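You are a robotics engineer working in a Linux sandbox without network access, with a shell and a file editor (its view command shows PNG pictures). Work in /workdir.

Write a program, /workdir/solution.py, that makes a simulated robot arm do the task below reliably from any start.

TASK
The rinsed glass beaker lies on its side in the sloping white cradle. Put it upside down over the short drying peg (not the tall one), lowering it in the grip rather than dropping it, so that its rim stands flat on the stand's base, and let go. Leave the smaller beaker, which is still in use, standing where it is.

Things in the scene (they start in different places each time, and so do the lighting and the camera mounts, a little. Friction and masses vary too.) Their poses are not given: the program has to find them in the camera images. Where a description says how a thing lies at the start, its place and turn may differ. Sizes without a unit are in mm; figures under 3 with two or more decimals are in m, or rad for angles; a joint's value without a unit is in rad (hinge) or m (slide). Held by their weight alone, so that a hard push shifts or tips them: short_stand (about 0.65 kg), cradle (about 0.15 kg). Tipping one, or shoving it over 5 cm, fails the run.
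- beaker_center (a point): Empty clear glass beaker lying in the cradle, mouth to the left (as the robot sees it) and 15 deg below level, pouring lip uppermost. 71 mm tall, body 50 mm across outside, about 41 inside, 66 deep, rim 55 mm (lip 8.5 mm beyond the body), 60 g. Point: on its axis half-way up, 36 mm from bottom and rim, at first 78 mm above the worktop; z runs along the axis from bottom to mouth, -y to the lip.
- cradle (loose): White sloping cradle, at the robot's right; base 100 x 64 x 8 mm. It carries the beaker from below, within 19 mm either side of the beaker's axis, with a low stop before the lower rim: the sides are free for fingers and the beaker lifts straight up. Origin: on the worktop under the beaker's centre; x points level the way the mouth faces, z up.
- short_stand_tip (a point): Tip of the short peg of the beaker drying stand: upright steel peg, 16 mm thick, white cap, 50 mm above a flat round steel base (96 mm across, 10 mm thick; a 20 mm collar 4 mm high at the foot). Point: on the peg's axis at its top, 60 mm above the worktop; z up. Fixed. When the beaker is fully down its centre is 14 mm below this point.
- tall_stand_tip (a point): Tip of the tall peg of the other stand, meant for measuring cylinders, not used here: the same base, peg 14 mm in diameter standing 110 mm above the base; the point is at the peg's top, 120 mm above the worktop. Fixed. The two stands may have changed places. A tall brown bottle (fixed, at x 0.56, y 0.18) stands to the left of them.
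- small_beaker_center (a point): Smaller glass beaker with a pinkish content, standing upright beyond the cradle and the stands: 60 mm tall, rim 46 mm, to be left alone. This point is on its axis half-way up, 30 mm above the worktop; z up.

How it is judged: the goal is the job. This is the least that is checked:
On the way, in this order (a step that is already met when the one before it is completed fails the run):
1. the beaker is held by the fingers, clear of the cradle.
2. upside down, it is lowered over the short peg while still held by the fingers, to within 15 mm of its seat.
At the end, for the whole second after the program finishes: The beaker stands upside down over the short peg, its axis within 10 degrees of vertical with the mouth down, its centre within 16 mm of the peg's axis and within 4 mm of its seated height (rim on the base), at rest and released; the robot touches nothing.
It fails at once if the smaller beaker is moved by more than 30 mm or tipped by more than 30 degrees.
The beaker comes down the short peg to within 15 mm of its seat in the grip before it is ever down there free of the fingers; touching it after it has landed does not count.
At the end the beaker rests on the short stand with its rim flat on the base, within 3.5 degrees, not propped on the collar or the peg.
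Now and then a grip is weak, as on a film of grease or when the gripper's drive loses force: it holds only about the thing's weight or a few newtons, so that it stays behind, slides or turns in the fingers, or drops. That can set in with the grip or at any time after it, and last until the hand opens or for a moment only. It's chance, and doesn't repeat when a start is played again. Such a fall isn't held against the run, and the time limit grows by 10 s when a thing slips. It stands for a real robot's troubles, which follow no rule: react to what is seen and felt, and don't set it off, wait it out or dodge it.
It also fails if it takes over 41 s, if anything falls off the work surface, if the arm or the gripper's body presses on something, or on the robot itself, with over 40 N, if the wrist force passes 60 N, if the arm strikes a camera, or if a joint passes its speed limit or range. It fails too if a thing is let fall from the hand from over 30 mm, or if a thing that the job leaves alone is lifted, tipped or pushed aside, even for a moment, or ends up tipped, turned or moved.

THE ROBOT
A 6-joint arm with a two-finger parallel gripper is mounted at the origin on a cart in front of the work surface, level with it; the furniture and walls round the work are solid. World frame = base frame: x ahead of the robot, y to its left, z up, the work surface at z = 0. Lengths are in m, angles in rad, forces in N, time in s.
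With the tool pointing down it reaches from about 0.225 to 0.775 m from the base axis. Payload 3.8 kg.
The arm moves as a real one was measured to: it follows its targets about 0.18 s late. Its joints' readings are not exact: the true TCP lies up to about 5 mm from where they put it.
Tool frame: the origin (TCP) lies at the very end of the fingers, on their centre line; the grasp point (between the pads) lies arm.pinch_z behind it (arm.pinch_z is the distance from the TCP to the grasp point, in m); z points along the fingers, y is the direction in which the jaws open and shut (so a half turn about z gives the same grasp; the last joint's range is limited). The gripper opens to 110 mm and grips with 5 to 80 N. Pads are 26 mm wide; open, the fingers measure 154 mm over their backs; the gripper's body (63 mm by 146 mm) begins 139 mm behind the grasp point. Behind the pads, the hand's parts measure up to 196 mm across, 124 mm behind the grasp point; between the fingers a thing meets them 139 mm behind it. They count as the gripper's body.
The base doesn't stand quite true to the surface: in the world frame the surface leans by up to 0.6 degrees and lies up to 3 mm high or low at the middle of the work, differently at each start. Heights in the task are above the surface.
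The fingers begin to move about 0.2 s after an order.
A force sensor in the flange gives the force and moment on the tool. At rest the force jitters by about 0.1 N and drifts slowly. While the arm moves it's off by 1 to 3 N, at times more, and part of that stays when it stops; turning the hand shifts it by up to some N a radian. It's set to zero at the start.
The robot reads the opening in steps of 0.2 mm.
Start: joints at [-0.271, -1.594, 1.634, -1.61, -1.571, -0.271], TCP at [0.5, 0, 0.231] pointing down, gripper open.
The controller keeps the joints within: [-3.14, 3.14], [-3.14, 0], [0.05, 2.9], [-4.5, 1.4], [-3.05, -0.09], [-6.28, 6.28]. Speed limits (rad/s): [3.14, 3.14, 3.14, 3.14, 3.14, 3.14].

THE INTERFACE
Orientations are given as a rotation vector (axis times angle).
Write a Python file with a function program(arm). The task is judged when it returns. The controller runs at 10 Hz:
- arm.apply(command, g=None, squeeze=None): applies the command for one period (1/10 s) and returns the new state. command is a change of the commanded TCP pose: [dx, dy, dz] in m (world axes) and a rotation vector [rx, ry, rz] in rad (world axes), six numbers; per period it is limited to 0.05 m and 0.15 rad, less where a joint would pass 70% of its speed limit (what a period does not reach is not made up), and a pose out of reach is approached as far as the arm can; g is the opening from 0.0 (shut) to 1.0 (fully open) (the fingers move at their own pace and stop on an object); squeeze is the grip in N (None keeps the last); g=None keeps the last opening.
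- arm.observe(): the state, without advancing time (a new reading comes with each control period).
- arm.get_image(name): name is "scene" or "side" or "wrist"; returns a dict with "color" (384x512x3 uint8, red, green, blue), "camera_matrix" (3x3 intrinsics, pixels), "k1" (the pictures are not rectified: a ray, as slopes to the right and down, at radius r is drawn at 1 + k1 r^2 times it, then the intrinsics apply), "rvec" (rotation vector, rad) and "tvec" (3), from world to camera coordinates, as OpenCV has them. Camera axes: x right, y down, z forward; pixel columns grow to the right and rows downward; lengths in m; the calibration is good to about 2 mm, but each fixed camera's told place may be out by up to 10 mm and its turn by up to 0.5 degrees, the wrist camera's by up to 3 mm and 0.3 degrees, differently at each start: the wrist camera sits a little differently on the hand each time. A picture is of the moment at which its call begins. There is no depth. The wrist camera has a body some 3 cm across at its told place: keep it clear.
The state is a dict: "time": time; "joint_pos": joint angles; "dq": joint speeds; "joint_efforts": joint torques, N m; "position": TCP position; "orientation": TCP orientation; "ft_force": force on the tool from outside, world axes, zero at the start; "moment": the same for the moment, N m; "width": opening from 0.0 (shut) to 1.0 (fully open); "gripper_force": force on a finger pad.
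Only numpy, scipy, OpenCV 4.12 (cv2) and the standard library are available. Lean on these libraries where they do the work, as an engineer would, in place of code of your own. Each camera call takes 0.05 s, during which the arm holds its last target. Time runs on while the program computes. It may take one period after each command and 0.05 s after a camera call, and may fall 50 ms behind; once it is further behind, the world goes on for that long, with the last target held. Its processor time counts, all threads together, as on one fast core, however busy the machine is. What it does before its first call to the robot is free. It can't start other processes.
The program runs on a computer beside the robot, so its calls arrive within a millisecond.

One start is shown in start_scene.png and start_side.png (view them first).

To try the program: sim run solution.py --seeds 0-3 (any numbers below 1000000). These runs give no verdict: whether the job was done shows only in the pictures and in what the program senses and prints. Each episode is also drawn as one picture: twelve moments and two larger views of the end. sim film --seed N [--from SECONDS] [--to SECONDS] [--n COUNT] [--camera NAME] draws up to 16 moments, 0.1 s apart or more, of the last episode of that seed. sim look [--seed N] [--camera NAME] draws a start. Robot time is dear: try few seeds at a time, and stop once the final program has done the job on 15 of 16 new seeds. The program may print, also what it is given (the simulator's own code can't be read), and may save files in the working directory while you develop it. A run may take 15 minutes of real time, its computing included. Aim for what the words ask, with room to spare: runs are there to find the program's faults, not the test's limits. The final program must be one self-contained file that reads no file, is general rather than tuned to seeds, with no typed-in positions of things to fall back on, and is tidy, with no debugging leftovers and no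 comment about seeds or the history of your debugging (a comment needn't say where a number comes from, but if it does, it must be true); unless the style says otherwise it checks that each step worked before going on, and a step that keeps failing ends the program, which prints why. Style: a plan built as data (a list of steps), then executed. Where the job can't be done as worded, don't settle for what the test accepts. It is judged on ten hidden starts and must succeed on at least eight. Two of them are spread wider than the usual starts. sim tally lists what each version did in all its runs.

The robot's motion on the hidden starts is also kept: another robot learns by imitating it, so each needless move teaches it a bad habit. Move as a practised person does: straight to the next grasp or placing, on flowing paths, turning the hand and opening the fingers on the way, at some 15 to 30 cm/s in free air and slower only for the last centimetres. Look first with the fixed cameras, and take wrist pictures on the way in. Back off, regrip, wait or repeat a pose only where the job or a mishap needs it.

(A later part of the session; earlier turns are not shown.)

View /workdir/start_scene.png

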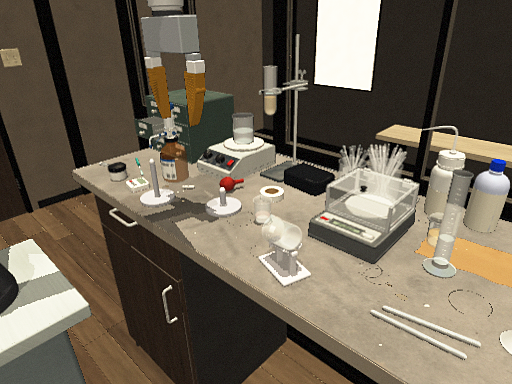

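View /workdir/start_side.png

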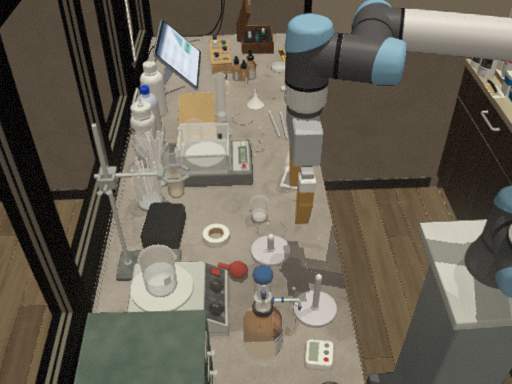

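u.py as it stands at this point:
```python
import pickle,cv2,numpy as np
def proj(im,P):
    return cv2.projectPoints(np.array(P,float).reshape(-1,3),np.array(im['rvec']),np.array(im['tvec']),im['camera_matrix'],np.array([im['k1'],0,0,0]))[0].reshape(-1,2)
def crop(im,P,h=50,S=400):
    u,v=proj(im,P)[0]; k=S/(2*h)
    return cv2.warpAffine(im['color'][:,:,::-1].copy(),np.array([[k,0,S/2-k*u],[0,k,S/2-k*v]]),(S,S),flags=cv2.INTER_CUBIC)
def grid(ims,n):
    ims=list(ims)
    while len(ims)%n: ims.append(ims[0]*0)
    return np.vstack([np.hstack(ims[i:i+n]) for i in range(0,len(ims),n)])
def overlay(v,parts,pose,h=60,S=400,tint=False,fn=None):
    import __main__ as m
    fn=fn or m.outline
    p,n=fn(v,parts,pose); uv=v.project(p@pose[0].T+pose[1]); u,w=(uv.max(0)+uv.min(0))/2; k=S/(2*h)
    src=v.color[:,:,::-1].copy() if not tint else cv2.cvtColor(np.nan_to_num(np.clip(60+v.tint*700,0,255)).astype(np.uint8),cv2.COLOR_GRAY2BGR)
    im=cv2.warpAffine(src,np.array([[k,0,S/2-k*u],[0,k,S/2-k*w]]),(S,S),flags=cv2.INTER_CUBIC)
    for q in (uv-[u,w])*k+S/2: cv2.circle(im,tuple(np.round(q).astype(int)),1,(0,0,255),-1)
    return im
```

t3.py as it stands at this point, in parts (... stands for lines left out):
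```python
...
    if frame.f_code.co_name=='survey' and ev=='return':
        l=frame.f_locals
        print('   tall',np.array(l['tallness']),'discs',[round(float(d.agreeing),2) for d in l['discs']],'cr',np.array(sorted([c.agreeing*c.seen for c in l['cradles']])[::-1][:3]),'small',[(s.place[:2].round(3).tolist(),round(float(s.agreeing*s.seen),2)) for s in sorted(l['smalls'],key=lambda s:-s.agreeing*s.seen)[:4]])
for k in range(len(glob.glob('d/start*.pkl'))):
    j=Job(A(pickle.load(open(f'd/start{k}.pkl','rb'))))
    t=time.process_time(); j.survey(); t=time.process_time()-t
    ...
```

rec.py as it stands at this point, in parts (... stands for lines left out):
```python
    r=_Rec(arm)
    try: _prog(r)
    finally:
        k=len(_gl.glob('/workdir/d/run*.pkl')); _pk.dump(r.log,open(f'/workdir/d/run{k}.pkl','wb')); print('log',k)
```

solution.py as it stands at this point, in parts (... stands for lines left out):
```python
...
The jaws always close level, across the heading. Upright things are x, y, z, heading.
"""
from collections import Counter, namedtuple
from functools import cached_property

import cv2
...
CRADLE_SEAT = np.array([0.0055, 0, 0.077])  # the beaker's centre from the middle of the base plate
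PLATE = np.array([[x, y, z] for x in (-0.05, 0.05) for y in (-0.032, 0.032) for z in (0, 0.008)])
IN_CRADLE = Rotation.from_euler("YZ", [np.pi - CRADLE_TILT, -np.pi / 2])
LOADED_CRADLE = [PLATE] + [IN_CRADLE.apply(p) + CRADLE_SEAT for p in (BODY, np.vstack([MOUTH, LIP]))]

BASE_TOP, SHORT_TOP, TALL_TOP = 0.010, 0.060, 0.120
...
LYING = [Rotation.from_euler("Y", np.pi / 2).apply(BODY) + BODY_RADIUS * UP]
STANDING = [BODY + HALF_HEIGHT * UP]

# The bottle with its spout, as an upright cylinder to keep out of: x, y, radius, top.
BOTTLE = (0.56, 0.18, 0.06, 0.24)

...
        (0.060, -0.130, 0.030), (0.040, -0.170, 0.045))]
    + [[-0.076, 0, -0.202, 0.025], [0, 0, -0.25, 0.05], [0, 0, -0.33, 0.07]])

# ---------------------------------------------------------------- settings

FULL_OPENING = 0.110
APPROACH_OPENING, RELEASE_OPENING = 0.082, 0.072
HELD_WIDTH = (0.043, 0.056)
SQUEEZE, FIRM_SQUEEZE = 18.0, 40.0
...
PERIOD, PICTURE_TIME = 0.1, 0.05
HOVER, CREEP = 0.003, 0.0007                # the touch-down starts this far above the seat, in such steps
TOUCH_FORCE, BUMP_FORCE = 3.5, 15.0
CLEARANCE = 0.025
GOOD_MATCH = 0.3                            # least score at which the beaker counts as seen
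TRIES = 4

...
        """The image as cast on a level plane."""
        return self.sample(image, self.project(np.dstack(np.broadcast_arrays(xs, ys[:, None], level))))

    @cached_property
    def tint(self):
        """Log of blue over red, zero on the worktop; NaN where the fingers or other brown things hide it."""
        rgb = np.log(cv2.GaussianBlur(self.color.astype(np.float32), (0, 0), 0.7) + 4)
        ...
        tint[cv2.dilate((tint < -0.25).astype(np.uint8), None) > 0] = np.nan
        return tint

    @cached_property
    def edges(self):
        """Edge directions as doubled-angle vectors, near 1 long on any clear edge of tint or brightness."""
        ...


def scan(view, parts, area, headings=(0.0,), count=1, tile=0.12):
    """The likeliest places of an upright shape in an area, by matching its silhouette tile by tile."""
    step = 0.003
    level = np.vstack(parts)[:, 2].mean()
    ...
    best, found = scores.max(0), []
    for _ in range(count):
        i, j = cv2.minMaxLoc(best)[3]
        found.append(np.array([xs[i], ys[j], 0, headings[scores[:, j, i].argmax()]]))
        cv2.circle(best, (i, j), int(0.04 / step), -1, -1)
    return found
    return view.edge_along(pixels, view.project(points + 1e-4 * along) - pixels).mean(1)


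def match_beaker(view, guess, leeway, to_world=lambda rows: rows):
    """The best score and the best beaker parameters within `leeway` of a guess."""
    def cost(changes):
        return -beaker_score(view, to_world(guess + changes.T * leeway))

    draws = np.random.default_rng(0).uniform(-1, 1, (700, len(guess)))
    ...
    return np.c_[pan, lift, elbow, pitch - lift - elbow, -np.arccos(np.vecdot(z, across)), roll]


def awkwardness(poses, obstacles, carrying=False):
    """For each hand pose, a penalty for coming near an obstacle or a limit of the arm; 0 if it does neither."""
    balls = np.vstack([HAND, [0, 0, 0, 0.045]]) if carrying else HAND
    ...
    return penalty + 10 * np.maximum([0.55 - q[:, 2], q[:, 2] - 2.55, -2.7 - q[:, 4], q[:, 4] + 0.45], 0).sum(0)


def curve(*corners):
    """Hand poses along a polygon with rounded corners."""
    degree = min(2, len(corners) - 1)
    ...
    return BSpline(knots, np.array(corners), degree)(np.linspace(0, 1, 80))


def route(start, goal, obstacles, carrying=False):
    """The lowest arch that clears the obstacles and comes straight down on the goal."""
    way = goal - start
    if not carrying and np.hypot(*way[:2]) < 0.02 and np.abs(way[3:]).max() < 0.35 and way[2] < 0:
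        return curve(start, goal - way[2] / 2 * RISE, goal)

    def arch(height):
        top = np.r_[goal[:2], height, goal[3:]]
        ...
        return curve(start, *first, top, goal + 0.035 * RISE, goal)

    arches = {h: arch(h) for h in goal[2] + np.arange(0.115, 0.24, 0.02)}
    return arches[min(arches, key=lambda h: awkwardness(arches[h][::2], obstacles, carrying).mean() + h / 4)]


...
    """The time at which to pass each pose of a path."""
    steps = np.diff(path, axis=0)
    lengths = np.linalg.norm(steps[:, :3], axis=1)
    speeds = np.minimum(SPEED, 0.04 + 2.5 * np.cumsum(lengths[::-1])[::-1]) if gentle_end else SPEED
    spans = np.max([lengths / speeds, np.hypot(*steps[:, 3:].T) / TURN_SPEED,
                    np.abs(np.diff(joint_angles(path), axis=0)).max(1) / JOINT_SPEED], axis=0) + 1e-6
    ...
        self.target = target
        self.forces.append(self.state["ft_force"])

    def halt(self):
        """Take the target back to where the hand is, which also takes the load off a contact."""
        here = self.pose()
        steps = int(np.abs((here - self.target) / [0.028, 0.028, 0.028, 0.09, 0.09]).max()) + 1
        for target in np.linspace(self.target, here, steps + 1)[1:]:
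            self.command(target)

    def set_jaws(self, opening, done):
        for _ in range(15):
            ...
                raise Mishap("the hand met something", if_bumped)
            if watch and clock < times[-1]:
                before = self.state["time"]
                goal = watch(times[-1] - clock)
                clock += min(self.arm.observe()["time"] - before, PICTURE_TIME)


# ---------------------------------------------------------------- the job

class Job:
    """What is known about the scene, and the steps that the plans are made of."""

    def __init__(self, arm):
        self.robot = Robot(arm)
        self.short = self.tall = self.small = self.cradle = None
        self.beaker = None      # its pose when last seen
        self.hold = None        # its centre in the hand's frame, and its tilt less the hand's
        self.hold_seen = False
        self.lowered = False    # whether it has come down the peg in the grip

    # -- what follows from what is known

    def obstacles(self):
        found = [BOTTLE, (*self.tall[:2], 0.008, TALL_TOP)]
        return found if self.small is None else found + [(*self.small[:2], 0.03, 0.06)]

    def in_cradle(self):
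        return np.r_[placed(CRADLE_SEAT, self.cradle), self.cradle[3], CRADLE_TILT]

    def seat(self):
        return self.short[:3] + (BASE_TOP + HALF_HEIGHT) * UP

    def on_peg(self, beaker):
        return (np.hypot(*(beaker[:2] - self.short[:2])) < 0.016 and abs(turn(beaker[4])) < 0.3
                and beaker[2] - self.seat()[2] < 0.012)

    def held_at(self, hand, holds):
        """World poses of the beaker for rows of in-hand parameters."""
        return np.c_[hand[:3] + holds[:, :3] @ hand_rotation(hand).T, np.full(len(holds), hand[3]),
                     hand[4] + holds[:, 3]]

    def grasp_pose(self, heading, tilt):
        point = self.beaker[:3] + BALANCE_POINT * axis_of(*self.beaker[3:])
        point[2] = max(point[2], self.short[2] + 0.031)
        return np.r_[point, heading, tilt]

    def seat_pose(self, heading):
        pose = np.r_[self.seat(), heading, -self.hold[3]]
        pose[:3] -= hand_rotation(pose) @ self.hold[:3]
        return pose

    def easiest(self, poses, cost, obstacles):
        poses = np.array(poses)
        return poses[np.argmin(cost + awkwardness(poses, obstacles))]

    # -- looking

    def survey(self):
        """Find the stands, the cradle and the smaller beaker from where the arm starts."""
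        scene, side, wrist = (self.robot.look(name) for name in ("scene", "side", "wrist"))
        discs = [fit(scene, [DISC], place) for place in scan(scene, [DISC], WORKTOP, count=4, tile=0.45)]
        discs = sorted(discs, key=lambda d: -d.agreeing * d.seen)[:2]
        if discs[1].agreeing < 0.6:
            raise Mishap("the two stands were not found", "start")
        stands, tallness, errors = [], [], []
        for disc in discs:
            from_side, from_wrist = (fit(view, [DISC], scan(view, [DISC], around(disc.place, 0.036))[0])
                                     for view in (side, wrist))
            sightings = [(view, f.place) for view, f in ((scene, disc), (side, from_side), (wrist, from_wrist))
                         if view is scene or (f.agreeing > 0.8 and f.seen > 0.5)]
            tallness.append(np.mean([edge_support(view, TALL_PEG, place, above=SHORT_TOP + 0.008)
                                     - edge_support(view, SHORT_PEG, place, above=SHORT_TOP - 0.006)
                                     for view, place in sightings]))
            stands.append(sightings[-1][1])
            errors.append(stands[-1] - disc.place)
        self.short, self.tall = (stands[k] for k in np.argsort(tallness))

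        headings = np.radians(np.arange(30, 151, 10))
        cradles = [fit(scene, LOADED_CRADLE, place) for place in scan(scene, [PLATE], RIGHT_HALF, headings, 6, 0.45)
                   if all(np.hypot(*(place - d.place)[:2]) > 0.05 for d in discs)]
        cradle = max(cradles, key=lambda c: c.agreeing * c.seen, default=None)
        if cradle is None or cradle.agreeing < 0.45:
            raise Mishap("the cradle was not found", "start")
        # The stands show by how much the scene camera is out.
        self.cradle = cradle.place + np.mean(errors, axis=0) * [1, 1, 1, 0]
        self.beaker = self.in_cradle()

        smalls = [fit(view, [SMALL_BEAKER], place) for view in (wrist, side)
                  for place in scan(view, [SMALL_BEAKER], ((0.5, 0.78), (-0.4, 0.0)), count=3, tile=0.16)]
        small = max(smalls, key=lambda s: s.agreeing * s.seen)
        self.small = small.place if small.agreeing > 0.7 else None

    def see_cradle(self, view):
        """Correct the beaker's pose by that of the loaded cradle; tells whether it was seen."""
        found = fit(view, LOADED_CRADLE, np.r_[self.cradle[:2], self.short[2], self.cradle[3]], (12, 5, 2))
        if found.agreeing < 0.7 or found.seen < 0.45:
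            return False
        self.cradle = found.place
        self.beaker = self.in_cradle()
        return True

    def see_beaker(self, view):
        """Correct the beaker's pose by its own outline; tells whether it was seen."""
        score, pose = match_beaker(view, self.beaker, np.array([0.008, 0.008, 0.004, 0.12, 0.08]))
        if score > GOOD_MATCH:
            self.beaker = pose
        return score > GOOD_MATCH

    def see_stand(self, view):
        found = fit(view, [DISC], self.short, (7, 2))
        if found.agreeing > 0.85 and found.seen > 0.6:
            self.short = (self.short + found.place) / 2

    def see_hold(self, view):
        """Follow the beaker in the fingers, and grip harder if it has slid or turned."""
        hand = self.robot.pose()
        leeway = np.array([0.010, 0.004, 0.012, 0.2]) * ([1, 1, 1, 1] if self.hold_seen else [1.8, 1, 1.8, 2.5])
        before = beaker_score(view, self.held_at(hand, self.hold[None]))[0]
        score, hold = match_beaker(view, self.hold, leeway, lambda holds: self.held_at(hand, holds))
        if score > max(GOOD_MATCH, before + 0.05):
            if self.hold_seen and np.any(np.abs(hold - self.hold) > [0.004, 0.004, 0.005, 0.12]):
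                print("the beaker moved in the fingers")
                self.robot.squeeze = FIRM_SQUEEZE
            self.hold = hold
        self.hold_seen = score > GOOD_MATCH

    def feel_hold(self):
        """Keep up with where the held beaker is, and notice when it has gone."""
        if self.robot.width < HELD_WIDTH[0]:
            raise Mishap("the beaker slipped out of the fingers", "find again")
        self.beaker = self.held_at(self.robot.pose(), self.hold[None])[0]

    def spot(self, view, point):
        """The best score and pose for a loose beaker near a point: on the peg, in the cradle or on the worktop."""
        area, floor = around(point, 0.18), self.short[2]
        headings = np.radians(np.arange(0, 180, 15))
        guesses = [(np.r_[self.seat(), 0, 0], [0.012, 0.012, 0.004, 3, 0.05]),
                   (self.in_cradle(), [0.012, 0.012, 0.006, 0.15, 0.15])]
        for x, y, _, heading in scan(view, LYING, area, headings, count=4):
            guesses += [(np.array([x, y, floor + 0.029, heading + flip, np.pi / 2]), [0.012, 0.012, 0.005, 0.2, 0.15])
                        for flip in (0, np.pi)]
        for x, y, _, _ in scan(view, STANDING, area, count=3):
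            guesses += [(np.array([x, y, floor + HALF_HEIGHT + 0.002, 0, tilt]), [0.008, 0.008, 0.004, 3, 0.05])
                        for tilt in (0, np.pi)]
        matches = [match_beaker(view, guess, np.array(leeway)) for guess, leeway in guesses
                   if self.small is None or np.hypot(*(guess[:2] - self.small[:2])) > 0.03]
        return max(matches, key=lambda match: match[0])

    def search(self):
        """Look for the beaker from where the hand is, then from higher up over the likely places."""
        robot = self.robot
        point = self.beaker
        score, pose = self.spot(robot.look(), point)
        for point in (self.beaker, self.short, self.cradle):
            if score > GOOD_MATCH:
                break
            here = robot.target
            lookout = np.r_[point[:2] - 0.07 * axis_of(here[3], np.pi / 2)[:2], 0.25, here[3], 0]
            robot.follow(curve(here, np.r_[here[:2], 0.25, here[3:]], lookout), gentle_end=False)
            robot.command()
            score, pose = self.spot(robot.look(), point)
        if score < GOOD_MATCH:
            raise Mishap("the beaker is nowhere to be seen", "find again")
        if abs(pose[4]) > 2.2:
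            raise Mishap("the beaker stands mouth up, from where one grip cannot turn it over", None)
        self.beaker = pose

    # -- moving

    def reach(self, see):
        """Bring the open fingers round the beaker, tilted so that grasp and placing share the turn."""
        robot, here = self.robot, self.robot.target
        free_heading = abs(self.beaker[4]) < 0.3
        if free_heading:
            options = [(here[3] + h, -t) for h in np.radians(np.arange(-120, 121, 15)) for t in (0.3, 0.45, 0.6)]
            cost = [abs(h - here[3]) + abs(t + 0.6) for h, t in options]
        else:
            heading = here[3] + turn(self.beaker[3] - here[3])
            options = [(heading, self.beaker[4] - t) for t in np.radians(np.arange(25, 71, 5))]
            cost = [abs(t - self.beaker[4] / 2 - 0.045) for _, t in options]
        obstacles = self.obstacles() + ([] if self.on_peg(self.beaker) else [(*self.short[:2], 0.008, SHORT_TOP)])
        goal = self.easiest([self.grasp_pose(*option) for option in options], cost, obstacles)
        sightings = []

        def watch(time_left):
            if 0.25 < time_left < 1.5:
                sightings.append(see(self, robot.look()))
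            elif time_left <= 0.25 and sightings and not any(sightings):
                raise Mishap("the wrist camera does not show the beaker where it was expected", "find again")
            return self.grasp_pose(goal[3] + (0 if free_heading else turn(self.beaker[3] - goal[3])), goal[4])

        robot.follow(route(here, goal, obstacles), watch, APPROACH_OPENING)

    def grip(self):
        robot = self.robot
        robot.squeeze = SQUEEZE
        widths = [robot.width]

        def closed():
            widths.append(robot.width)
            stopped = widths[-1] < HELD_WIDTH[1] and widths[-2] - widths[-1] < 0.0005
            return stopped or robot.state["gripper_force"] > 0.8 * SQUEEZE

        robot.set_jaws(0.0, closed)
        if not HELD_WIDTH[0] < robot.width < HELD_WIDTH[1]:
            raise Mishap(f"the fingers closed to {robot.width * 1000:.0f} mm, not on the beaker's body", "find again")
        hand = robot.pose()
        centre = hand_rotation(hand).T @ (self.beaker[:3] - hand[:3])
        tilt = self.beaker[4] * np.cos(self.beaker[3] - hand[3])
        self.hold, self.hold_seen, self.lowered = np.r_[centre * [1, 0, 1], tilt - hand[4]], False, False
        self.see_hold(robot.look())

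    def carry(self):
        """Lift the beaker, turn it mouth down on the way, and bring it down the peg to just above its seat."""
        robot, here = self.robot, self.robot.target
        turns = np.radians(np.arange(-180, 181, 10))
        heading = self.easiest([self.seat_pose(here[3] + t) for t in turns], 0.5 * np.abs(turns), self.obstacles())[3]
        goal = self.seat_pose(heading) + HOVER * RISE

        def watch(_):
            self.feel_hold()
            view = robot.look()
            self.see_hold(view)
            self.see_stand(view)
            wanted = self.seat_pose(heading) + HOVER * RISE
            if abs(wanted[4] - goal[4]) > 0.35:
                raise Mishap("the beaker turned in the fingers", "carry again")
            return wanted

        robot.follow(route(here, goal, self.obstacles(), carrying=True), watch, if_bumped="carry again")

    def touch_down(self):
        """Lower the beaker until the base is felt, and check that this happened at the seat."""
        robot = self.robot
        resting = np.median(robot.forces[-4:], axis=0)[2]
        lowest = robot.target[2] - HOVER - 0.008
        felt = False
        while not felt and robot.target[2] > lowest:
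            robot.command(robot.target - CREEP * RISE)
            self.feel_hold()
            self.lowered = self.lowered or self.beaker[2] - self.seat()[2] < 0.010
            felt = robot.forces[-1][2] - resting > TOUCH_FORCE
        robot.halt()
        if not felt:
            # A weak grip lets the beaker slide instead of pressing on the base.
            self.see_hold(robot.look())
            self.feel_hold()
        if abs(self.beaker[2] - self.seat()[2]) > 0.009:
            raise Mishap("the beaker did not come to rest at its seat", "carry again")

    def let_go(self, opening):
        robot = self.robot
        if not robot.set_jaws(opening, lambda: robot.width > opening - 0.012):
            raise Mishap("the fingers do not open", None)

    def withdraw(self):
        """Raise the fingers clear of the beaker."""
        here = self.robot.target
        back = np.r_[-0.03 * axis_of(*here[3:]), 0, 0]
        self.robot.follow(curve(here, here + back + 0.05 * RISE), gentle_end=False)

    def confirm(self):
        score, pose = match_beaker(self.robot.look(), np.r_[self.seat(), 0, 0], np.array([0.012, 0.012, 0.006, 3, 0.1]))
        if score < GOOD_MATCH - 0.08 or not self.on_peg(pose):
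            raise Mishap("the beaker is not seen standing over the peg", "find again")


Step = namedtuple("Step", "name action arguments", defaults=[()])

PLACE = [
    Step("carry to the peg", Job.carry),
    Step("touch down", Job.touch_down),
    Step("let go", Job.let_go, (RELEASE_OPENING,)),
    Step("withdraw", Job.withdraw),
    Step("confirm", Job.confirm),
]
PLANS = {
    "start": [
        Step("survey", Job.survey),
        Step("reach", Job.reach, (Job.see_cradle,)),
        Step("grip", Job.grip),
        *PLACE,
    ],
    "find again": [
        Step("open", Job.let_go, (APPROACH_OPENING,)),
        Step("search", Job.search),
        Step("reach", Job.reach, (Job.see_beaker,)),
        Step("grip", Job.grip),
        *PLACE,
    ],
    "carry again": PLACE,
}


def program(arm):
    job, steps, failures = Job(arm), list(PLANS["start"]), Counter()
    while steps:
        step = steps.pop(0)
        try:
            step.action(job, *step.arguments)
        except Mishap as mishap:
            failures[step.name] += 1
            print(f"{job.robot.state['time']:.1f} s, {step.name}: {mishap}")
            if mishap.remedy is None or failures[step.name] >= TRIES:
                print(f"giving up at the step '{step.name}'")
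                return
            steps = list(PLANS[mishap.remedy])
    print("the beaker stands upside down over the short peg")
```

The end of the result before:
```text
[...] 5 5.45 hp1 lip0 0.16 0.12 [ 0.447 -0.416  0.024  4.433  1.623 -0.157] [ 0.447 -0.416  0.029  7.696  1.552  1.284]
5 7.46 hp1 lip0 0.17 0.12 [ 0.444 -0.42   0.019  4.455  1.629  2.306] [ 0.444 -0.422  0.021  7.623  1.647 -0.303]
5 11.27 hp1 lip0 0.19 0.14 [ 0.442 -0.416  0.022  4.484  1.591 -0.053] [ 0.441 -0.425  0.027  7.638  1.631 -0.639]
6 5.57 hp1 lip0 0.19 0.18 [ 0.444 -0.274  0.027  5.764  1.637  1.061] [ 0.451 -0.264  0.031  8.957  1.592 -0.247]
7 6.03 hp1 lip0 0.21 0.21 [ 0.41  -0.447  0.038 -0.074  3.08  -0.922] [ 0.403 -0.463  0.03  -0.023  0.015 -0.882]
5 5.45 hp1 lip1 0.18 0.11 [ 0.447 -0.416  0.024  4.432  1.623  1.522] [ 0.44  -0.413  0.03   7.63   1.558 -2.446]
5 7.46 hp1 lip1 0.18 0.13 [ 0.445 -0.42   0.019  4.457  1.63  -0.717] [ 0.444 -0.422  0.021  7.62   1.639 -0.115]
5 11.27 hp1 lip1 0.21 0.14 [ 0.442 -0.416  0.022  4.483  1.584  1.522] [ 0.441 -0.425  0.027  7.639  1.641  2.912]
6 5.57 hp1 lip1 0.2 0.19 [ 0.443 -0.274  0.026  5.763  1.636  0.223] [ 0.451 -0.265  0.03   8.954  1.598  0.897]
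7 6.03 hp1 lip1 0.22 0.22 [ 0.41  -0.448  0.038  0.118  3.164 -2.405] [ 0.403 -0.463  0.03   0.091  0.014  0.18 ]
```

```bash
cd /workdir; python3 -c "
from u import *
o=[]
for k in (10,12):
    L=pickle.load(open(f'd/run{k}.pkl','rb')); o+=[x[2]['color'][:,:,::-1] for x in L if x[0]!='cmd'][:3]
cv2.imwrite('d/a.png',grid(o,3))"
```

View /workdir/d/a.png

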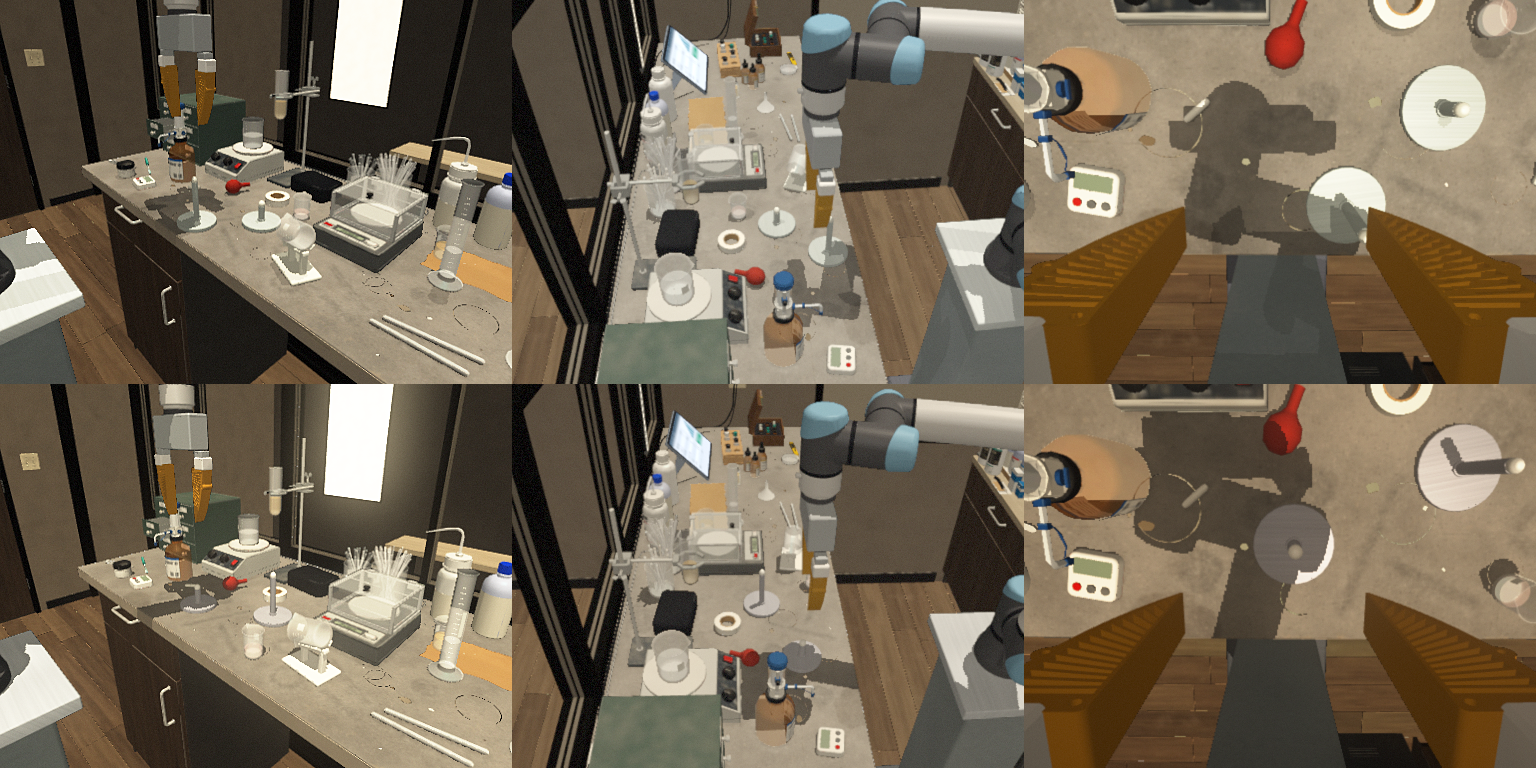

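```bash
cd /workdir; cp solution.py v1.py; python3 - <<'E'
s=open('solution.py').read()
def rep(a,b,n=1):
    global s
    assert s.count(a)>=1,a
    s=s.replace(a,b)
rep("from functools import cached_property","from copy import copy\nfrom functools import cached_property")
rep('''LOADED_CRADLE = [PLATE]''','''POSTS = np.array([[x, y, z] for x in (-0.035, 0.04) for y, z in ((-0.008, 0), (0.008, 0), (-0.02, 0.06), (0.02, 0.06))])
LOADED_CRADLE = [PLATE]''')
a=s.index("# The bottle with its spout"); b=s.index("# ---------------------------------------------------------------- settings")
s=s[:a]+'''Obstacle = namedtuple("Obstacle", "x y radius top margin")     # an upright cylinder to keep clear of
BOTTLE = Obstacle(0.56, 0.18, 0.06, 0.24, 0.025)                # with its spout


def hand_balls(opening):
    """Balls (x, y, z, radius; from the grasp point) that stand for the fingers, the hand, its camera and the wrist."""
    fingers = [[x, opening / 2 + r, z, r] for x in (-0.01, 0.01) for z, r in (
        (0.016, 0.003), (-0.005, 0.004), (-0.03, 0.006), (-0.055, 0.008), (-0.08, 0.010), (-0.105, 0.011))]
    half = np.array(fingers + [[0, opening / 2 + 0.018, -0.13, 0.028], [0, 0.04, -0.17, 0.045]])
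    return np.vstack([half, half * [1, -1, 1, 1], [[-0.076, 0, -0.202, 0.025], [0, 0, -0.25, 0.05], [0, 0, -0.33, 0.07]]])


CARRYING_BALLS = np.vstack([hand_balls(2 * BODY_RADIUS), [0, 0, 0, 0.045]])

'''+s[b:]
rep("APPROACH_OPENING, RELEASE_OPENING = 0.082, 0.072","WIDE_OPENING, NARROW_OPENING = 0.082, 0.068")
rep("CLEARANCE = 0.025\n","")
rep("TRIES = 4","MOST_TILT = np.radians(70)                  # of the hand at the peg\nTRIES = 4")
rep('''    @cached_property
    def edges(self):''','''    def without(self, *things):
        """A copy in which the tint of known things, each given as (parts, place), is hidden."""
        mask = np.zeros(self.tint.shape, np.uint8)
        for parts, place in things:
            for part in parts:
                pixels = np.clip(self.project(placed(part, place)), -2000, 2000)
                cv2.fillConvexPoly(mask, cv2.convexHull(pixels.astype(np.int32)), 1)
        other = copy(self)
        other.tint = np.where(cv2.dilate(mask, None, iterations=2), np.float32(np.nan), self.tint)
        return other

    @cached_property
    def edges(self):''')
rep('"""The likeliest places of an upright shape in an area, by matching its silhouette tile by tile."""','"""The best (score, place) pairs for an upright shape in an area, by matching its silhouette tile by tile."""')
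rep('''        found.append(np.array([xs[i], ys[j], 0, headings[scores[:, j, i].argmax()]]))''','''        found.append((best[j, i], np.array([xs[i], ys[j], 0, headings[scores[:, j, i].argmax()]])))''')
rep('''def match_beaker(view, guess,''','''def match_beaker(views, guess,''')
rep('''        return -beaker_score(view, to_world(guess + changes.T * leeway))''','''        poses = to_world(guess + changes.T * leeway)
        return -np.mean([beaker_score(view, poses) for view in views], axis=0)''')
a=s.index("def awkwardness"); b=s.index("def curve(")
s=s[:a]+'''def awkwardness(poses, balls, obstacles):
    """For each hand pose, a penalty for coming near an obstacle or a limit of the arm; 0 if it does neither."""
    centres = poses[:, None, :3] + balls[:, :3] @ hand_rotation(poses).transpose(0, 2, 1)
    penalty = np.zeros(len(poses))
    for obstacle in obstacles:
        aside = np.hypot(centres[..., 0] - obstacle.x, centres[..., 1] - obstacle.y) - obstacle.radius
        above = centres[..., 2] - obstacle.top
        gap = np.where((aside > 0) & (above > 0), np.hypot(aside, above), np.maximum(aside, above)) - balls[:, 3]
        penalty += 150 * np.maximum(obstacle.margin - gap, 0).max(1)
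    penalty += 30 * np.maximum(centres[..., 0] + balls[:, 3] - WORKTOP[0][1], 0).max(1)     # clutter at the back
    _, _, elbow, _, bend, _ = joint_angles(poses).T
    return penalty + 10 * np.maximum([0.55 - elbow, elbow - 2.55, -2.7 - bend, bend + 0.45], 0).sum(0)


def easiest(poses, costs, balls, obstacles):
    """The index of the pose with the least sum of cost and awkwardness."""
    return np.argmin(costs + awkwardness(np.array(poses), balls, obstacles))


'''+s[b:]
rep('''def route(start, goal, obstacles, carrying=False):
    """The lowest arch that clears the obstacles and comes straight down on the goal."""
    way = goal - start
    if not carrying and np.hypot(*way[:2]) < 0.02 and np.abs(way[3:]).max() < 0.35 and way[2] < 0:
        return curve(start, goal - way[2] / 2 * RISE, goal)
''','''def route(start, goal, balls, obstacles):
    """The lowest arch that clears the obstacles and comes straight down on the goal."""
    way = goal - start
    if way[2] < -0.02 and np.hypot(*way[:2]) < -0.3 * way[2] and np.abs(way[3:]).max() < -6 * way[2]:
        return curve(start, goal - 0.8 * way[2] * RISE, goal - 0.3 * way[2] * RISE, goal)
''')
rep("awkwardness(arches[h][::2], obstacles, carrying)","awkwardness(arches[h][::2], balls, obstacles)")
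rep("0.04 + 2.5 * np.cumsum","0.035 + 2.2 * np.cumsum")
rep('''    def halt(self):
        """Take the target back to where the hand is, which also takes the load off a contact."""
        here = self.pose()
        steps = int(np.abs((here - self.target) / [0.028, 0.028, 0.028, 0.09, 0.09]).max()) + 1
        for target in np.linspace(self.target, here, steps + 1)[1:]:
            self.command(target)
''','''    def halt(self, opening=None):
        """Take the target back to where the hand is, which also takes the load off a contact."""
        here = self.pose()
        steps = int(np.abs((here - self.target) / [0.028, 0.028, 0.028, 0.09, 0.09]).max()) + 1
        for target in np.linspace(self.target, here, steps + 1)[1:]:
            self.command(target, opening)
''')
rep('''                goal = watch(times[-1] - clock)
''','''                corrected = watch(times[-1] - clock)
                goal = goal if corrected is None else corrected
''')
a=s.index("class Job:")
s=s[:a]+'''class Job:
    """What is known about the scene, and the steps that the plans are made of."""

    def __init__(self, arm):
        self.robot = Robot(arm)
        self.first_views = None
        self.short = self.tall = self.small = self.cradle = None
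        self.beaker = None      # its pose when last seen
        self.cradled = True     # whether it lay in the cradle when last seen
        self.hold = None        # its centre in the hand's frame, and its tilt less the hand's
        self.hold_seen = False
        self.lowered = False    # whether it has come down the peg in the grip

    # -- what follows from what is known

    def obstacles(self, short_stand=True, cradle=True):
        floor = self.short[2]
        found = [BOTTLE, Obstacle(*self.tall[:2], 0.007, TALL_TOP, 0.025),
                 Obstacle(*self.tall[:2], 0.048, floor + BASE_TOP, 0.003)]
        if self.small is not None:
            found.append(Obstacle(*self.small[:2], 0.03, 0.06, 0.02))
        if short_stand:
            found += [Obstacle(*self.short[:2], 0.008, SHORT_TOP, 0.01),
                      Obstacle(*self.short[:2], 0.048, floor + BASE_TOP, 0.003)]
        if cradle:
            for x, y, _ in placed(np.array([[-0.02, 0, 0], [0, 0, 0], [0.02, 0, 0]]), self.cradle):
                found += [Obstacle(x, y, 0.022, 0.065, 0.01), Obstacle(x, y, 0.035, floor + 0.008, 0.003)]
        return found

    def stand_shapes(self):
        return ([DISC, SHORT_PEG], self.short), ([DISC, TALL_PEG], self.tall)

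    def in_cradle(self):
        return np.r_[placed(CRADLE_SEAT, self.cradle), self.cradle[3], CRADLE_TILT]

    def seat(self):
        return self.short[:3] + (BASE_TOP + HALF_HEIGHT) * UP

    def on_peg(self, beaker):
        return (np.hypot(*(beaker[:2] - self.short[:2])) < 0.016 and abs(beaker[4]) < 0.3
                and beaker[2] - self.seat()[2] < 0.012)

    def was_clear(self, place):
        """Whether a fallen beaker could be here: on a stand, the cradle, or what was bare worktop at the start."""
        if any(np.hypot(*(place - known)[:2]) < 0.07 for known in (self.short, self.tall, self.cradle)):
            return True
        patch = np.linspace(-0.015, 0.015, 5)
        tints = [view.from_above(view.tint, place[0] + patch, place[1] + patch, 0) for view in self.first_views]
        return (np.abs(tints) < 0.035).any(0).mean() > 0.7

    @staticmethod
    def held_at(hand, holds):
        """World poses of the beaker for rows of in-hand parameters."""
        return np.c_[hand[:3] + holds[:, :3] @ hand_rotation(hand).T, np.full(len(holds), hand[3]),
                     hand[4] + holds[:, 3]]

    def hand_for(self, centre, heading, tilt):
        """The hand's pose that gives the held beaker this pose."""
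        pose = np.r_[centre, heading, tilt - self.hold[3]]
        pose[:3] -= hand_rotation(pose) @ self.hold[:3]
        return pose

    def grasp_pose(self, heading, tilt, aside, lift):
        point = self.beaker[:3] + BALANCE_POINT * axis_of(*self.beaker[3:])
        return np.r_[point + [-aside * np.sin(heading), aside * np.cos(heading), lift], heading, tilt]

    # -- looking

    def survey(self):
        """Find the stands, the cradle and the smaller beaker from where the arm starts."""
        scene, side, wrist = self.first_views = [self.robot.look(name) for name in ("scene", "side", "wrist")]
        discs = [fit(scene, [DISC], place) for _, place in scan(scene, [DISC], WORKTOP, count=4, tile=0.45)]
        discs = sorted(discs, key=lambda d: -d.agreeing * d.seen)[:2]
        if discs[1].agreeing < 0.6:
            raise Mishap("the two stands were not found", "start")
        stands, tallness, errors = [], [], {scene: [], side: [], wrist: []}
        for disc in discs:
            sightings = {scene: disc.place}
            for view in (side, wrist):
                found = fit(view, [DISC], scan(view, [DISC], around(disc.place, 0.036))[0][1])
                if found.agreeing > 0.8 and found.seen > 0.5:
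                    sightings[view] = found.place
            tallness.append(np.mean([edge_support(view, TALL_PEG, place, above=SHORT_TOP + 0.008)
                                     - edge_support(view, SHORT_PEG, place, above=SHORT_TOP - 0.006)
                                     for view, place in sightings.items()]))
            stands.append(list(sightings.values())[-1])
            for view, place in sightings.items():
                errors[view].append((stands[-1] - place)[:3])
        self.short, self.tall = (stands[k] for k in np.argsort(tallness))
        # The stands show by how much each fixed camera's told place is out.
        for view in (scene, side):
            if errors[view]:
                view.eye += np.mean(errors[view], axis=0)

        headings = np.radians(np.arange(10, 161, 10))
        cradles = [fit(scene, LOADED_CRADLE, place)
                   for _, place in scan(scene.without(*self.stand_shapes()), [PLATE], RIGHT_HALF, headings, 5, 0.45)]
        cradle = max(cradles, key=lambda c: c.agreeing * c.seen)
        if cradle.agreeing < 0.45:
            raise Mishap("the cradle was not found", "start")
        self.cradle = cradle.place
        self.beaker = self.in_cradle()

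        views = [view.without(*self.stand_shapes(), (LOADED_CRADLE + [POSTS], self.cradle)) for view in self.first_views]
        places = [place for view in views
                  for _, place in scan(view, [SMALL_BEAKER], ((0.41, 0.75), (-0.45, 0.1)), count=2, tile=0.19)]
        fits = [[fit(view, [SMALL_BEAKER], place, (3,)) for view in views] for place in places]
        support = [sum(f.agreeing * f.seen for f in row) for row in fits]
        if max(support) > 1.2:
            self.small = np.mean([f.place for f in fits[np.argmax(support)]], axis=0)

    def see_cradle(self, view):
        """Correct the beaker's pose by that of the loaded cradle; tells whether it was seen."""
        found = fit(view, LOADED_CRADLE, np.r_[self.cradle[:2], self.short[2], self.cradle[3]], (12, 5, 2))
        if found.agreeing < 0.7 or found.seen < 0.45:
            return False
        self.cradle = found.place
        self.beaker = self.in_cradle()
        return True

    def see_beaker(self, view):
        """Correct the beaker's pose by its own outline; tells whether it was seen."""
        score, pose = match_beaker([view], self.beaker, np.array([0.008, 0.008, 0.001, 0.1, 0.02]))
        if score > GOOD_MATCH:
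            self.beaker = pose
        return score > GOOD_MATCH

    def see_stand(self, view):
        found = fit(view, [DISC], self.short, (7, 2))
        if found.agreeing > 0.85 and found.seen > 0.6:
            self.short = (self.short + found.place) / 2

    def see_seated(self, view):
        """Whether the beaker stands upside down over the short peg."""
        score, pose = match_beaker([view], np.r_[self.seat(), 0, 0], np.array([0.012, 0.012, 0.006, 3, 0.06]))
        if score > GOOD_MATCH and self.on_peg(pose):
            self.beaker = np.r_[pose[:3], 0, 0]
            return True
        return False

    def see_hold(self, view):
        """Follow the beaker in the fingers, and grip harder if it has slid or turned."""
        hand = self.robot.pose()
        leeway = np.array([0.010, 0.004, 0.012, 0.2]) * ([1, 1, 1, 1] if self.hold_seen else [1.8, 1, 1.8, 2.5])
        before = beaker_score(view, self.held_at(hand, self.hold[None]))[0]
        score, hold = match_beaker([view], self.hold, leeway, lambda holds: self.held_at(hand, holds))
        if score > max(GOOD_MATCH, before + 0.05):
            if self.hold_seen and np.any(np.abs(hold - self.hold) > [0.004, 0.004, 0.005, 0.12]):
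                print("the beaker moved in the fingers")
                self.robot.squeeze = FIRM_SQUEEZE
            self.hold = hold
        self.hold_seen = score > GOOD_MATCH

    def feel_hold(self):
        """Keep up with where the held beaker is, and stop if it has gone."""
        if self.robot.width < HELD_WIDTH[0]:
            self.robot.halt(WIDE_OPENING)
            raise Mishap("the beaker slipped out of the fingers", "find again")
        self.beaker = self.held_at(self.robot.pose(), self.hold[None])[0]

    def cradle_unchanged(self):
        """Whether the scene camera shows the beaker's place in the cradle as it did at the start."""
        first, now = self.first_views[0], self.robot.look("scene")
        inside = np.mgrid[-1:1:7j, -1:1:7j, -1:1:7j].reshape(3, -1).T * [0.012, 0.012, 0.028]
        pixels = first.project(placed(IN_CRADLE.apply(inside) + CRADLE_SEAT, self.cradle))[None]
        change = np.abs(now.sample(now.tint, pixels) - first.sample(first.tint, pixels))
        return (change < 0.04).sum() > 0.6 * max(np.isfinite(change).sum(), change.size / 2)

    def loose_guesses(self, view, point, reach):
        """Likely poses of a beaker on the worktop near a point, each with its leeway, the best silhouette first."""
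        plate = fit(view, [PLATE], self.cradle, (10, 4, 2))
        if plate.agreeing > 0.55 and plate.seen > 0.5:
            self.cradle = plate.place
        small = [] if self.small is None else [([SMALL_BEAKER], self.small)]
        view = view.without(*self.stand_shapes(), ([PLATE, POSTS], self.cradle), *small)
        area = [np.clip(span, *limits) for span, limits in zip(around(point, reach), WORKTOP)]
        guesses = []
        for parts, headings in ((LYING, np.radians(np.arange(0, 180, 15))), (STANDING, [0.0])):
            found = [(score, place) for score, place in scan(view, parts, area, headings, count=5)
                     if score > 0.2 and self.was_clear(place)]
            for score, (x, y, _, heading) in found[:1]:
                for flip in (0, np.pi):
                    if parts is LYING:
                        guess = [x, y, 0.028, heading + flip, np.pi / 2], [0.014, 0.014, 0.009, 0.2, 0.2]
                    else:
                        guess = [x, y, HALF_HEIGHT + 0.002, 0, flip], [0.012, 0.012, 0.009, 0, 0]
                    guesses.append((score, *np.array(guess)))
        return [guess[1:] for guess in sorted(guesses, key=lambda guess: -guess[0])]

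    def fly_over(self, point, height, tilt):
        """Move the hand to where its camera looks down on a point; gives the pictures taken on the way."""
        robot, here, views = self.robot, self.robot.target, []
        goal = np.r_[point[:2] - 0.03 * axis_of(here[3], np.pi / 2)[:2], height, here[3], tilt]
        path = curve(here, np.r_[here[:2], max(here[2], height), here[3:]], goal)
        robot.follow(path, lambda _: views.append(robot.look()), FULL_OPENING, gentle_end=False)
        return views + [robot.look()]

    def search(self):
        """Find out where a lost beaker is; gives the plan to go on with."""
        view, lost_at = self.robot.look(), self.beaker
        self.cradled = self.cradled and self.cradle_unchanged()
        if self.cradled:
            self.beaker = self.in_cradle()
            return "pick again"
        if self.see_seated(view):
            return "finish" if self.lowered else "pick again"

        guesses = self.loose_guesses(view, lost_at, 0.2)
        for lookout in (lost_at, self.short, self.cradle):
            if not guesses:
                guesses = self.loose_guesses(self.fly_over(lookout, 0.26, 0.0)[-1], lookout, 0.3)
        point = guesses[0][0] if guesses else self.in_cradle()

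        # Pictures from several sides tell the mouth from the bottom.
        views = self.fly_over(point, 0.17, 0.35 if self.robot.target[4] < 0.1 else -0.25)
        views = [v for v in views if np.all(np.abs(v.project(point[:3]) - (256, 150)) < (170, 130))] or views
        views = [views[k] for k in {0, len(views) // 2, len(views) - 1}]
        guesses = self.loose_guesses(views[-1], point, 0.06) or guesses
        guesses = guesses or [(self.in_cradle(), np.array([0.015, 0.015, 0.008, 0.2, 0.25]))]
        score, pose = max((match_beaker(views, match_beaker(views, guess, leeway)[1], leeway / 3)
                           for guess, leeway in guesses), key=lambda match: match[0])
        if score < GOOD_MATCH - 0.08:
            raise Mishap("the beaker is nowhere to be seen", "find again")
        self.beaker = pose
        return "turn over" if pose[4] > 2.5 else "pick again"

    # -- moving

    def reach(self):
        """Bring the open fingers round the beaker, tilted so that grasp and placing share the turn."""
        robot, here, tilt = self.robot, self.robot.target, self.beaker[4]
        standing = abs(np.sin(tilt)) < 0.3
        if standing:
            headings = here[3] + np.radians(np.arange(-180, 180, 15))
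            tilts, best_tilt = np.radians(([-20, -35], -35) if tilt < 1 else ([40, 50], 50))
        else:
            headings = [here[3] + turn(self.beaker[3] - here[3])]
            tilts, best_tilt = tilt - np.linspace(np.radians(25), MOST_TILT, 10), tilt / 2 + 0.045
        low = self.beaker[2] < 0.045 and not self.on_peg(self.beaker)
        asides, lifts = ((0, -0.004, 0.004), (0.005, 0.012)) if low else ((0,), (0,))
        options = [(h, t, a, z) for h in headings for t in tilts for a in asides for z in lifts]
        costs = [0.3 * abs(h - here[3]) + abs(t - best_tilt) + 20 * (abs(a) + z) for h, t, a, z in options]
        opening = NARROW_OPENING if low else WIDE_OPENING
        balls = hand_balls(opening)
        obstacles = self.obstacles(short_stand=not self.on_peg(self.beaker), cradle=low)
        heading, *rest = options[easiest([self.grasp_pose(*option) for option in options], costs, balls, obstacles)]
        see, sightings = self.see_cradle if self.cradled else self.see_beaker, []

        def watch(time_left):
            if 0.25 < time_left < 1.5:
                sightings.append(see(robot.look()))
            if time_left < 0.55 and len(sightings) > 2 and not any(sightings):
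                robot.halt()
                raise Mishap("the wrist camera does not show the beaker where it was expected", "find again")
            return self.grasp_pose(heading if standing else heading + turn(self.beaker[3] - heading), *rest)

        robot.follow(route(here, self.grasp_pose(heading, *rest), balls, obstacles), watch, opening)

    def grip(self):
        robot = self.robot
        robot.squeeze = SQUEEZE
        widths = [robot.width]

        def closed():
            widths.append(robot.width)
            stopped = widths[-1] < HELD_WIDTH[1] and widths[-2] - widths[-1] < 0.0005
            return stopped or robot.state["gripper_force"] > 0.8 * SQUEEZE

        robot.set_jaws(0.0, closed)
        if not HELD_WIDTH[0] < robot.width < HELD_WIDTH[1]:
            self.cradled = False
            raise Mishap(f"the fingers closed to {robot.width * 1000:.0f} mm, not on the beaker's body", "find again")
        hand = robot.pose()
        centre = hand_rotation(hand).T @ (self.beaker[:3] - hand[:3])
        self.hold = np.r_[centre * [1, 0, 1], self.beaker[4] - hand[4]]
        self.hold_seen = self.lowered = False
        self.see_hold(robot.look())

    def bring(self, destination, obstacles, remedy):
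        """Carry the beaker to a pose, which `destination()` gives, watching it and the stand on the way."""
        robot, goal = self.robot, self.hand_for(*destination())

        def watch(_):
            self.feel_hold()
            view = robot.look()
            self.see_hold(view)
            self.see_stand(view)
            wanted = self.hand_for(*destination())
            if abs(wanted[4] - goal[4]) > 0.35:
                raise Mishap("the beaker turned in the fingers", remedy)
            return wanted

        robot.follow(route(robot.target, goal, CARRYING_BALLS, obstacles), watch, if_bumped=remedy)

    def carry(self):
        """Lift the beaker, turn it mouth down on the way, and bring it down the peg to just above its seat."""
        if abs(self.hold[3]) > MOST_TILT + 0.1:
            return "lay down"
        headings = self.robot.target[3] + np.radians(np.arange(-180, 181, 10))
        heading = headings[easiest([self.hand_for(self.seat(), h, 0) for h in headings],
                                   0.5 * np.abs(headings - self.robot.target[3]), hand_balls(WIDE_OPENING),
                                   self.obstacles(short_stand=False))]
        self.bring(lambda: (self.seat() + HOVER * UP, heading, 0), self.obstacles(False, False), "carry again")

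    def lower(self, depth, step):
        """Go down by at most `depth` until the beaker is felt to land; tells whether it was."""
        robot = self.robot
        resting = np.median(robot.forces[-4:], axis=0)[2]
        felt = False
        for _ in range(round(depth / step)):
            robot.command(robot.target - step * RISE)
            self.feel_hold()
            self.lowered = self.lowered or self.on_peg(self.beaker)
            felt = robot.forces[-1][2] - resting > TOUCH_FORCE
            if felt:
                break
        robot.halt()
        return felt

    def touch_down(self):
        if not self.lower(HOVER + 0.008, CREEP):
            # A weak grip lets the beaker slide instead of pressing on the base.
            self.see_hold(self.robot.look())
            self.feel_hold()
        if abs(self.beaker[2] - self.seat()[2]) > 0.009:
            raise Mishap("the beaker did not come to rest at its seat", "carry again")

    def lay_down(self):
        """Lay a beaker that this grip cannot turn mouth down on its side, where there is room to take it anew."""
        here, obstacles, balls = self.robot.target, self.obstacles(), np.vstack([hand_balls(FULL_OPENING), CARRYING_BALLS])
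        options = [(np.array([x, y, self.short[2] + RIM_RADIUS + 0.008]), here[3] + h, np.pi / 2)
                   for x in (0.45, 0.49, 0.53) for y in np.arange(-0.48, 0.05, 0.02)
                   for h in np.radians(np.arange(-180, 180, 30))]
        poses = np.array([self.hand_for(*option) for option in options])
        regrasps = np.array([[*centre, heading, np.pi / 4] for centre, heading, _ in options])
        costs = (3 * np.hypot(*(poses - here)[:, :2].T) + 0.3 * np.abs(poses[:, 3] - here[3])
                 + awkwardness(regrasps, balls, obstacles))
        choice = options[easiest(poses, costs, balls, obstacles)]
        self.cradled = False
        self.bring(lambda: choice, obstacles, "lay down")
        self.lower(0.016, 1.5 * CREEP)

    def let_go(self):
        robot = self.robot
        if not robot.set_jaws(NARROW_OPENING, lambda: robot.width > NARROW_OPENING - 0.008):
            raise Mishap("the fingers do not open", None)

    def withdraw(self):
        """Raise the fingers clear of the beaker."""
        here = self.robot.target
        back = np.r_[-0.03 * axis_of(*here[3:]), 0, 0]
        self.robot.follow(curve(here, here + back + 0.05 * RISE), gentle_end=False)

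    def confirm(self):
        if not self.see_seated(self.robot.look()):
            raise Mishap("the beaker is not seen standing over the peg", "find again")


# A step may hand over to another plan: by returning its name, or by a mishap that names it.
PICK = [Job.reach, Job.grip]
FINISH = [Job.let_go, Job.withdraw, Job.confirm]
PLACE = [Job.carry, Job.touch_down, *FINISH]
LAY_DOWN = [Job.lay_down, Job.let_go, Job.withdraw, *PICK, *PLACE]
PLANS = {
    "start": [Job.survey, *PICK, *PLACE],
    "find again": [Job.let_go, Job.search],
    "pick again": [*PICK, *PLACE],
    "carry again": PLACE,
    "turn over": [*PICK, *LAY_DOWN],
    "lay down": LAY_DOWN,
    "finish": FINISH,
}


def program(arm):
    job, steps, failures = Job(arm), list(PLANS["start"]), Counter()
    while steps:
        step = steps.pop(0)
        try:
            next_plan = step(job)
        except Mishap as mishap:
            failures[step] += 1
            print(f"{job.robot.state['time']:.1f} s, step '{step.__name__}': {mishap}")
            if mishap.remedy is None or failures[step] >= TRIES:
                print(f"giving up at step '{step.__name__}'")
                return
            next_plan = mishap.remedy
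        if next_plan:
            steps = list(PLANS[next_plan])
    print("the beaker stands upside down over the short peg")
'''
rep("""            tilts, best_tilt = np.radians(([-20, -35], -35) if tilt < 1 else ([40, 50], 50))
""","""            tilts = np.radians([-35, -20] if tilt < 1 else [50, 40])
            best_tilt = tilts[0]
""")
rep("""        views = [views[k] for k in {0, len(views) // 2, len(views) - 1}]""","""        views = [views[0], views[len(views) // 2], views[-1]]""")
rep('''    "turn over": [*PICK, *LAY_DOWN],\n''','')
rep('''return "turn over" if pose[4] > 2.5 else "pick again"''','''return "pick again"''')
open('solution.py','w').write(s)
E
cat > t3.py <<'E'
import pickle,sys,time,glob
import numpy as np
import solution as S
from solution import *
np.set_printoptions(precision=3,suppress=True,linewidth=200)
class A:
    pinch_z=.0189
    def __init__(s,d): s.d=d
    def observe(s): return s.d['s']
    def get_image(s,n): return s.d[n]
def starts():
    for f in sorted(glob.glob('d/start*.pkl')): yield f,pickle.load(open(f,'rb'))
    for k in range(8,len(glob.glob('d/run*.pkl'))):
        L=[x for x in pickle.load(open(f'd/run{k}.pkl','rb')) if x[0]!='cmd'][:4]; d={'s':L[0][1]}
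        for x in L[::-1]: d[x[0]]=x[2]
        yield k,d
def tr(frame,ev,arg):
    if frame.f_code.co_name=='survey' and ev=='return':
        l=frame.f_locals
        print('   tall',np.array(l['tallness']),'discs',[round(float(d.agreeing),2) for d in l['discs']],'cr',np.array(sorted([c.agreeing*c.seen for c in l['cradles']])[::-1][:3]),'small',np.array(l['support']))
if __name__=='__main__':
  for k,d in starts():
    j=Job(A(d))
    t=time.process_time(); j.survey(); t=time.process_time()-t
    print(k,round(t,2),'short',j.short[:3],'tall',j.tall[:2],'cr',j.cradle,'small',j.small,end='')
    sys.setprofile(tr); j.survey(); sys.setprofile(None)
E
OMP_NUM_THREADS=1 python3 t3.py
```

```text
d/start0.pkl 0.34 short [0.446 0.103 0.002] tall [ 0.476 -0.126] cr [ 0.524 -0.352  0.001  1.529] small [ 0.574 -0.231 -0.     0.002]   tall [-0.125  0.363] discs [0.97, 0.95] cr [0.728 0.432 0.321] small [0.152 0.755 0.629 0.383 2.209 0.693]
d/start1.pkl 0.29 short [ 0.494 -0.07   0.001] tall [0.469 0.087] cr [ 0.499 -0.27  -0.     1.105] small [ 0.621 -0.228 -0.     0.012]   tall [-0.48   0.453] discs [0.95, 0.94] cr [0.839 0.46  0.394] small [1.504 0.382 0.775 2.351 2.351 0.457]
d/start2.pkl 0.29 short [0.471 0.071 0.001] tall [ 0.53  -0.108] cr [ 0.482 -0.415 -0.001  1.157] small [ 0.603 -0.179 -0.     0.008]   tall [ 0.443 -0.368] discs [0.97, 0.94] cr [0.705 0.422 0.307] small [1.815 0.642 0.789 2.698 2.626 0.648]
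d/start3.pkl 0.3 short [ 0.493 -0.204 -0.001] tall [0.496 0.035] cr [ 0.511 -0.405 -0.001  1.314] small [ 0.599 -0.229 -0.    -0.018]   tall [-0.589  0.407] discs [0.95, 0.94] cr [0.65  0.411 0.329] small [0.823 0.299 0.51  0.303 2.547 0.749]
d/start4.pkl 0.32 short [ 0.497 -0.002  0.001] tall [ 0.477 -0.262] cr [ 0.454 -0.394  0.001  1.104] small [ 0.572 -0.159 -0.    -0.008]   tall [ 0.239 -0.153] discs [0.96, 0.94] cr [0.879 0.284 0.255] small [1.948 0.107 1.987 0.689 1.987 0.662]
d/start5.pkl 0.33 short [ 0.455 -0.264 -0.001] tall [ 0.581 -0.09 ] cr [ 0.506 -0.437 -0.001  1.518] small [ 0.593 -0.2   -0.     0.03 ]   tall [-0.742  0.379] discs [0.96, 0.97] cr [0.627 0.333 0.284] small [0.458 0.469 0.773 0.631 1.925 0.617]
d/start6.pkl 0.34 short [ 0.474 -0.299 -0.   ] tall [0.478 0.013] cr [ 0.5   -0.44  -0.001  1.196] small [ 0.61  -0.188 -0.     0.01 ]   tall [-0.408  0.48 ] discs [0.96, 0.94] cr [0.667 0.342 0.315] small [1.973 0.353 0.949 2.415 2.415 0.991]
d/start7.pkl 0.3 short [ 0.567 -0.226  0.001] tall [ 0.478 -0.108] cr [ 0.455 -0.362  0.     1.189] small [ 0.699 -0.227  0.     0.003]   tall [ 0.444 -0.674] discs [0.97, 0.93] cr [0.707 0.3   0.265] small [0.107 1.516 0.664 1.712 0.584 0.567]
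8 0.33 short [ 0.522 -0.108  0.001] tall [0.451 0.095] cr [ 0.508 -0.419  0.     1.439] small [ 0.59  -0.273 -0.    -0.001]   tall [ 0.482 -0.34 ] discs [0.97, 0.95] cr [0.807 0.347 0.337] small [1.436 0.307 0.887 0.424 0.794 1.451]
9 0.3 short [0.475 0.076 0.001] tall [ 0.547 -0.094] cr [ 0.473 -0.251 -0.     0.734] small [ 0.575 -0.188  0.     0.006]   tall [-0.175  0.471] discs [0.94, 0.87] cr [0.711 0.326 0.312] small [0.045 0.858 0.814 0.726 1.591 0.729]
10 0.3 short [ 0.566 -0.193  0.001] tall [ 0.45  -0.086] cr [ 0.491 -0.368 -0.001  1.16 ] small [ 0.662 -0.241 -0.    -0.001]   tall [-0.585  0.389] discs [0.97, 0.95] cr [0.713 0.495 0.378] small [0.581 0.478 0.961 0.392 0.563 1.965]
11 0.28 short [ 0.534 -0.118 -0.   ] tall [ 0.528 -0.265] cr [ 0.451 -0.438 -0.002  1.095] small [ 0.635 -0.238 -0.     0.004]   tall [ 0.335 -0.436] discs [0.96, 0.95] cr [0.782 0.393 0.365] small [1.198 0.124 0.657 2.391 2.349 0.428]
12 0.27 short [ 0.505 -0.022  0.001] tall [ 0.593 -0.209] cr [ 0.5   -0.4   -0.     1.433] small None   tall [-0.236  0.395] discs [0.94, 0.85] cr [0.658 0.391 0.347] small [0.95  0.439 0.606 0.791 0.564 1.143]
13 0.27 short [ 0.515 -0.209  0.001] tall [ 0.453 -0.098] cr [ 0.519 -0.397 -0.001  1.119] small [ 0.628 -0.248  0.    -0.002]   tall [ 0.122 -0.666] discs [0.97, 0.95] cr [0.786 0.333 0.329] small [1.926 0.036 0.871 0.679 2.002 0.652]
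14 0.25 short [0.505 0.029 0.003] tall [ 0.474 -0.205] cr [ 0.522 -0.328  0.     1.048] small [ 0.601 -0.24   0.     0.012]   tall [-0.148  0.677] discs [0.97, 0.95] cr [0.902 0.385 0.337] small [0.058 0.417 1.002 0.418 1.456 0.561]
15 0.16 short [ 0.496 -0.019  0.001] tall [ 0.502 -0.204] cr [ 0.457 -0.396 -0.002  1.629] small [ 0.609 -0.194 -0.     0.031]   tall [0.557 0.07 ] discs [0.95, 0.94] cr [0.785 0.329 0.321] small [1.184 0.475 2.353 0.52  2.353 0.658]
```

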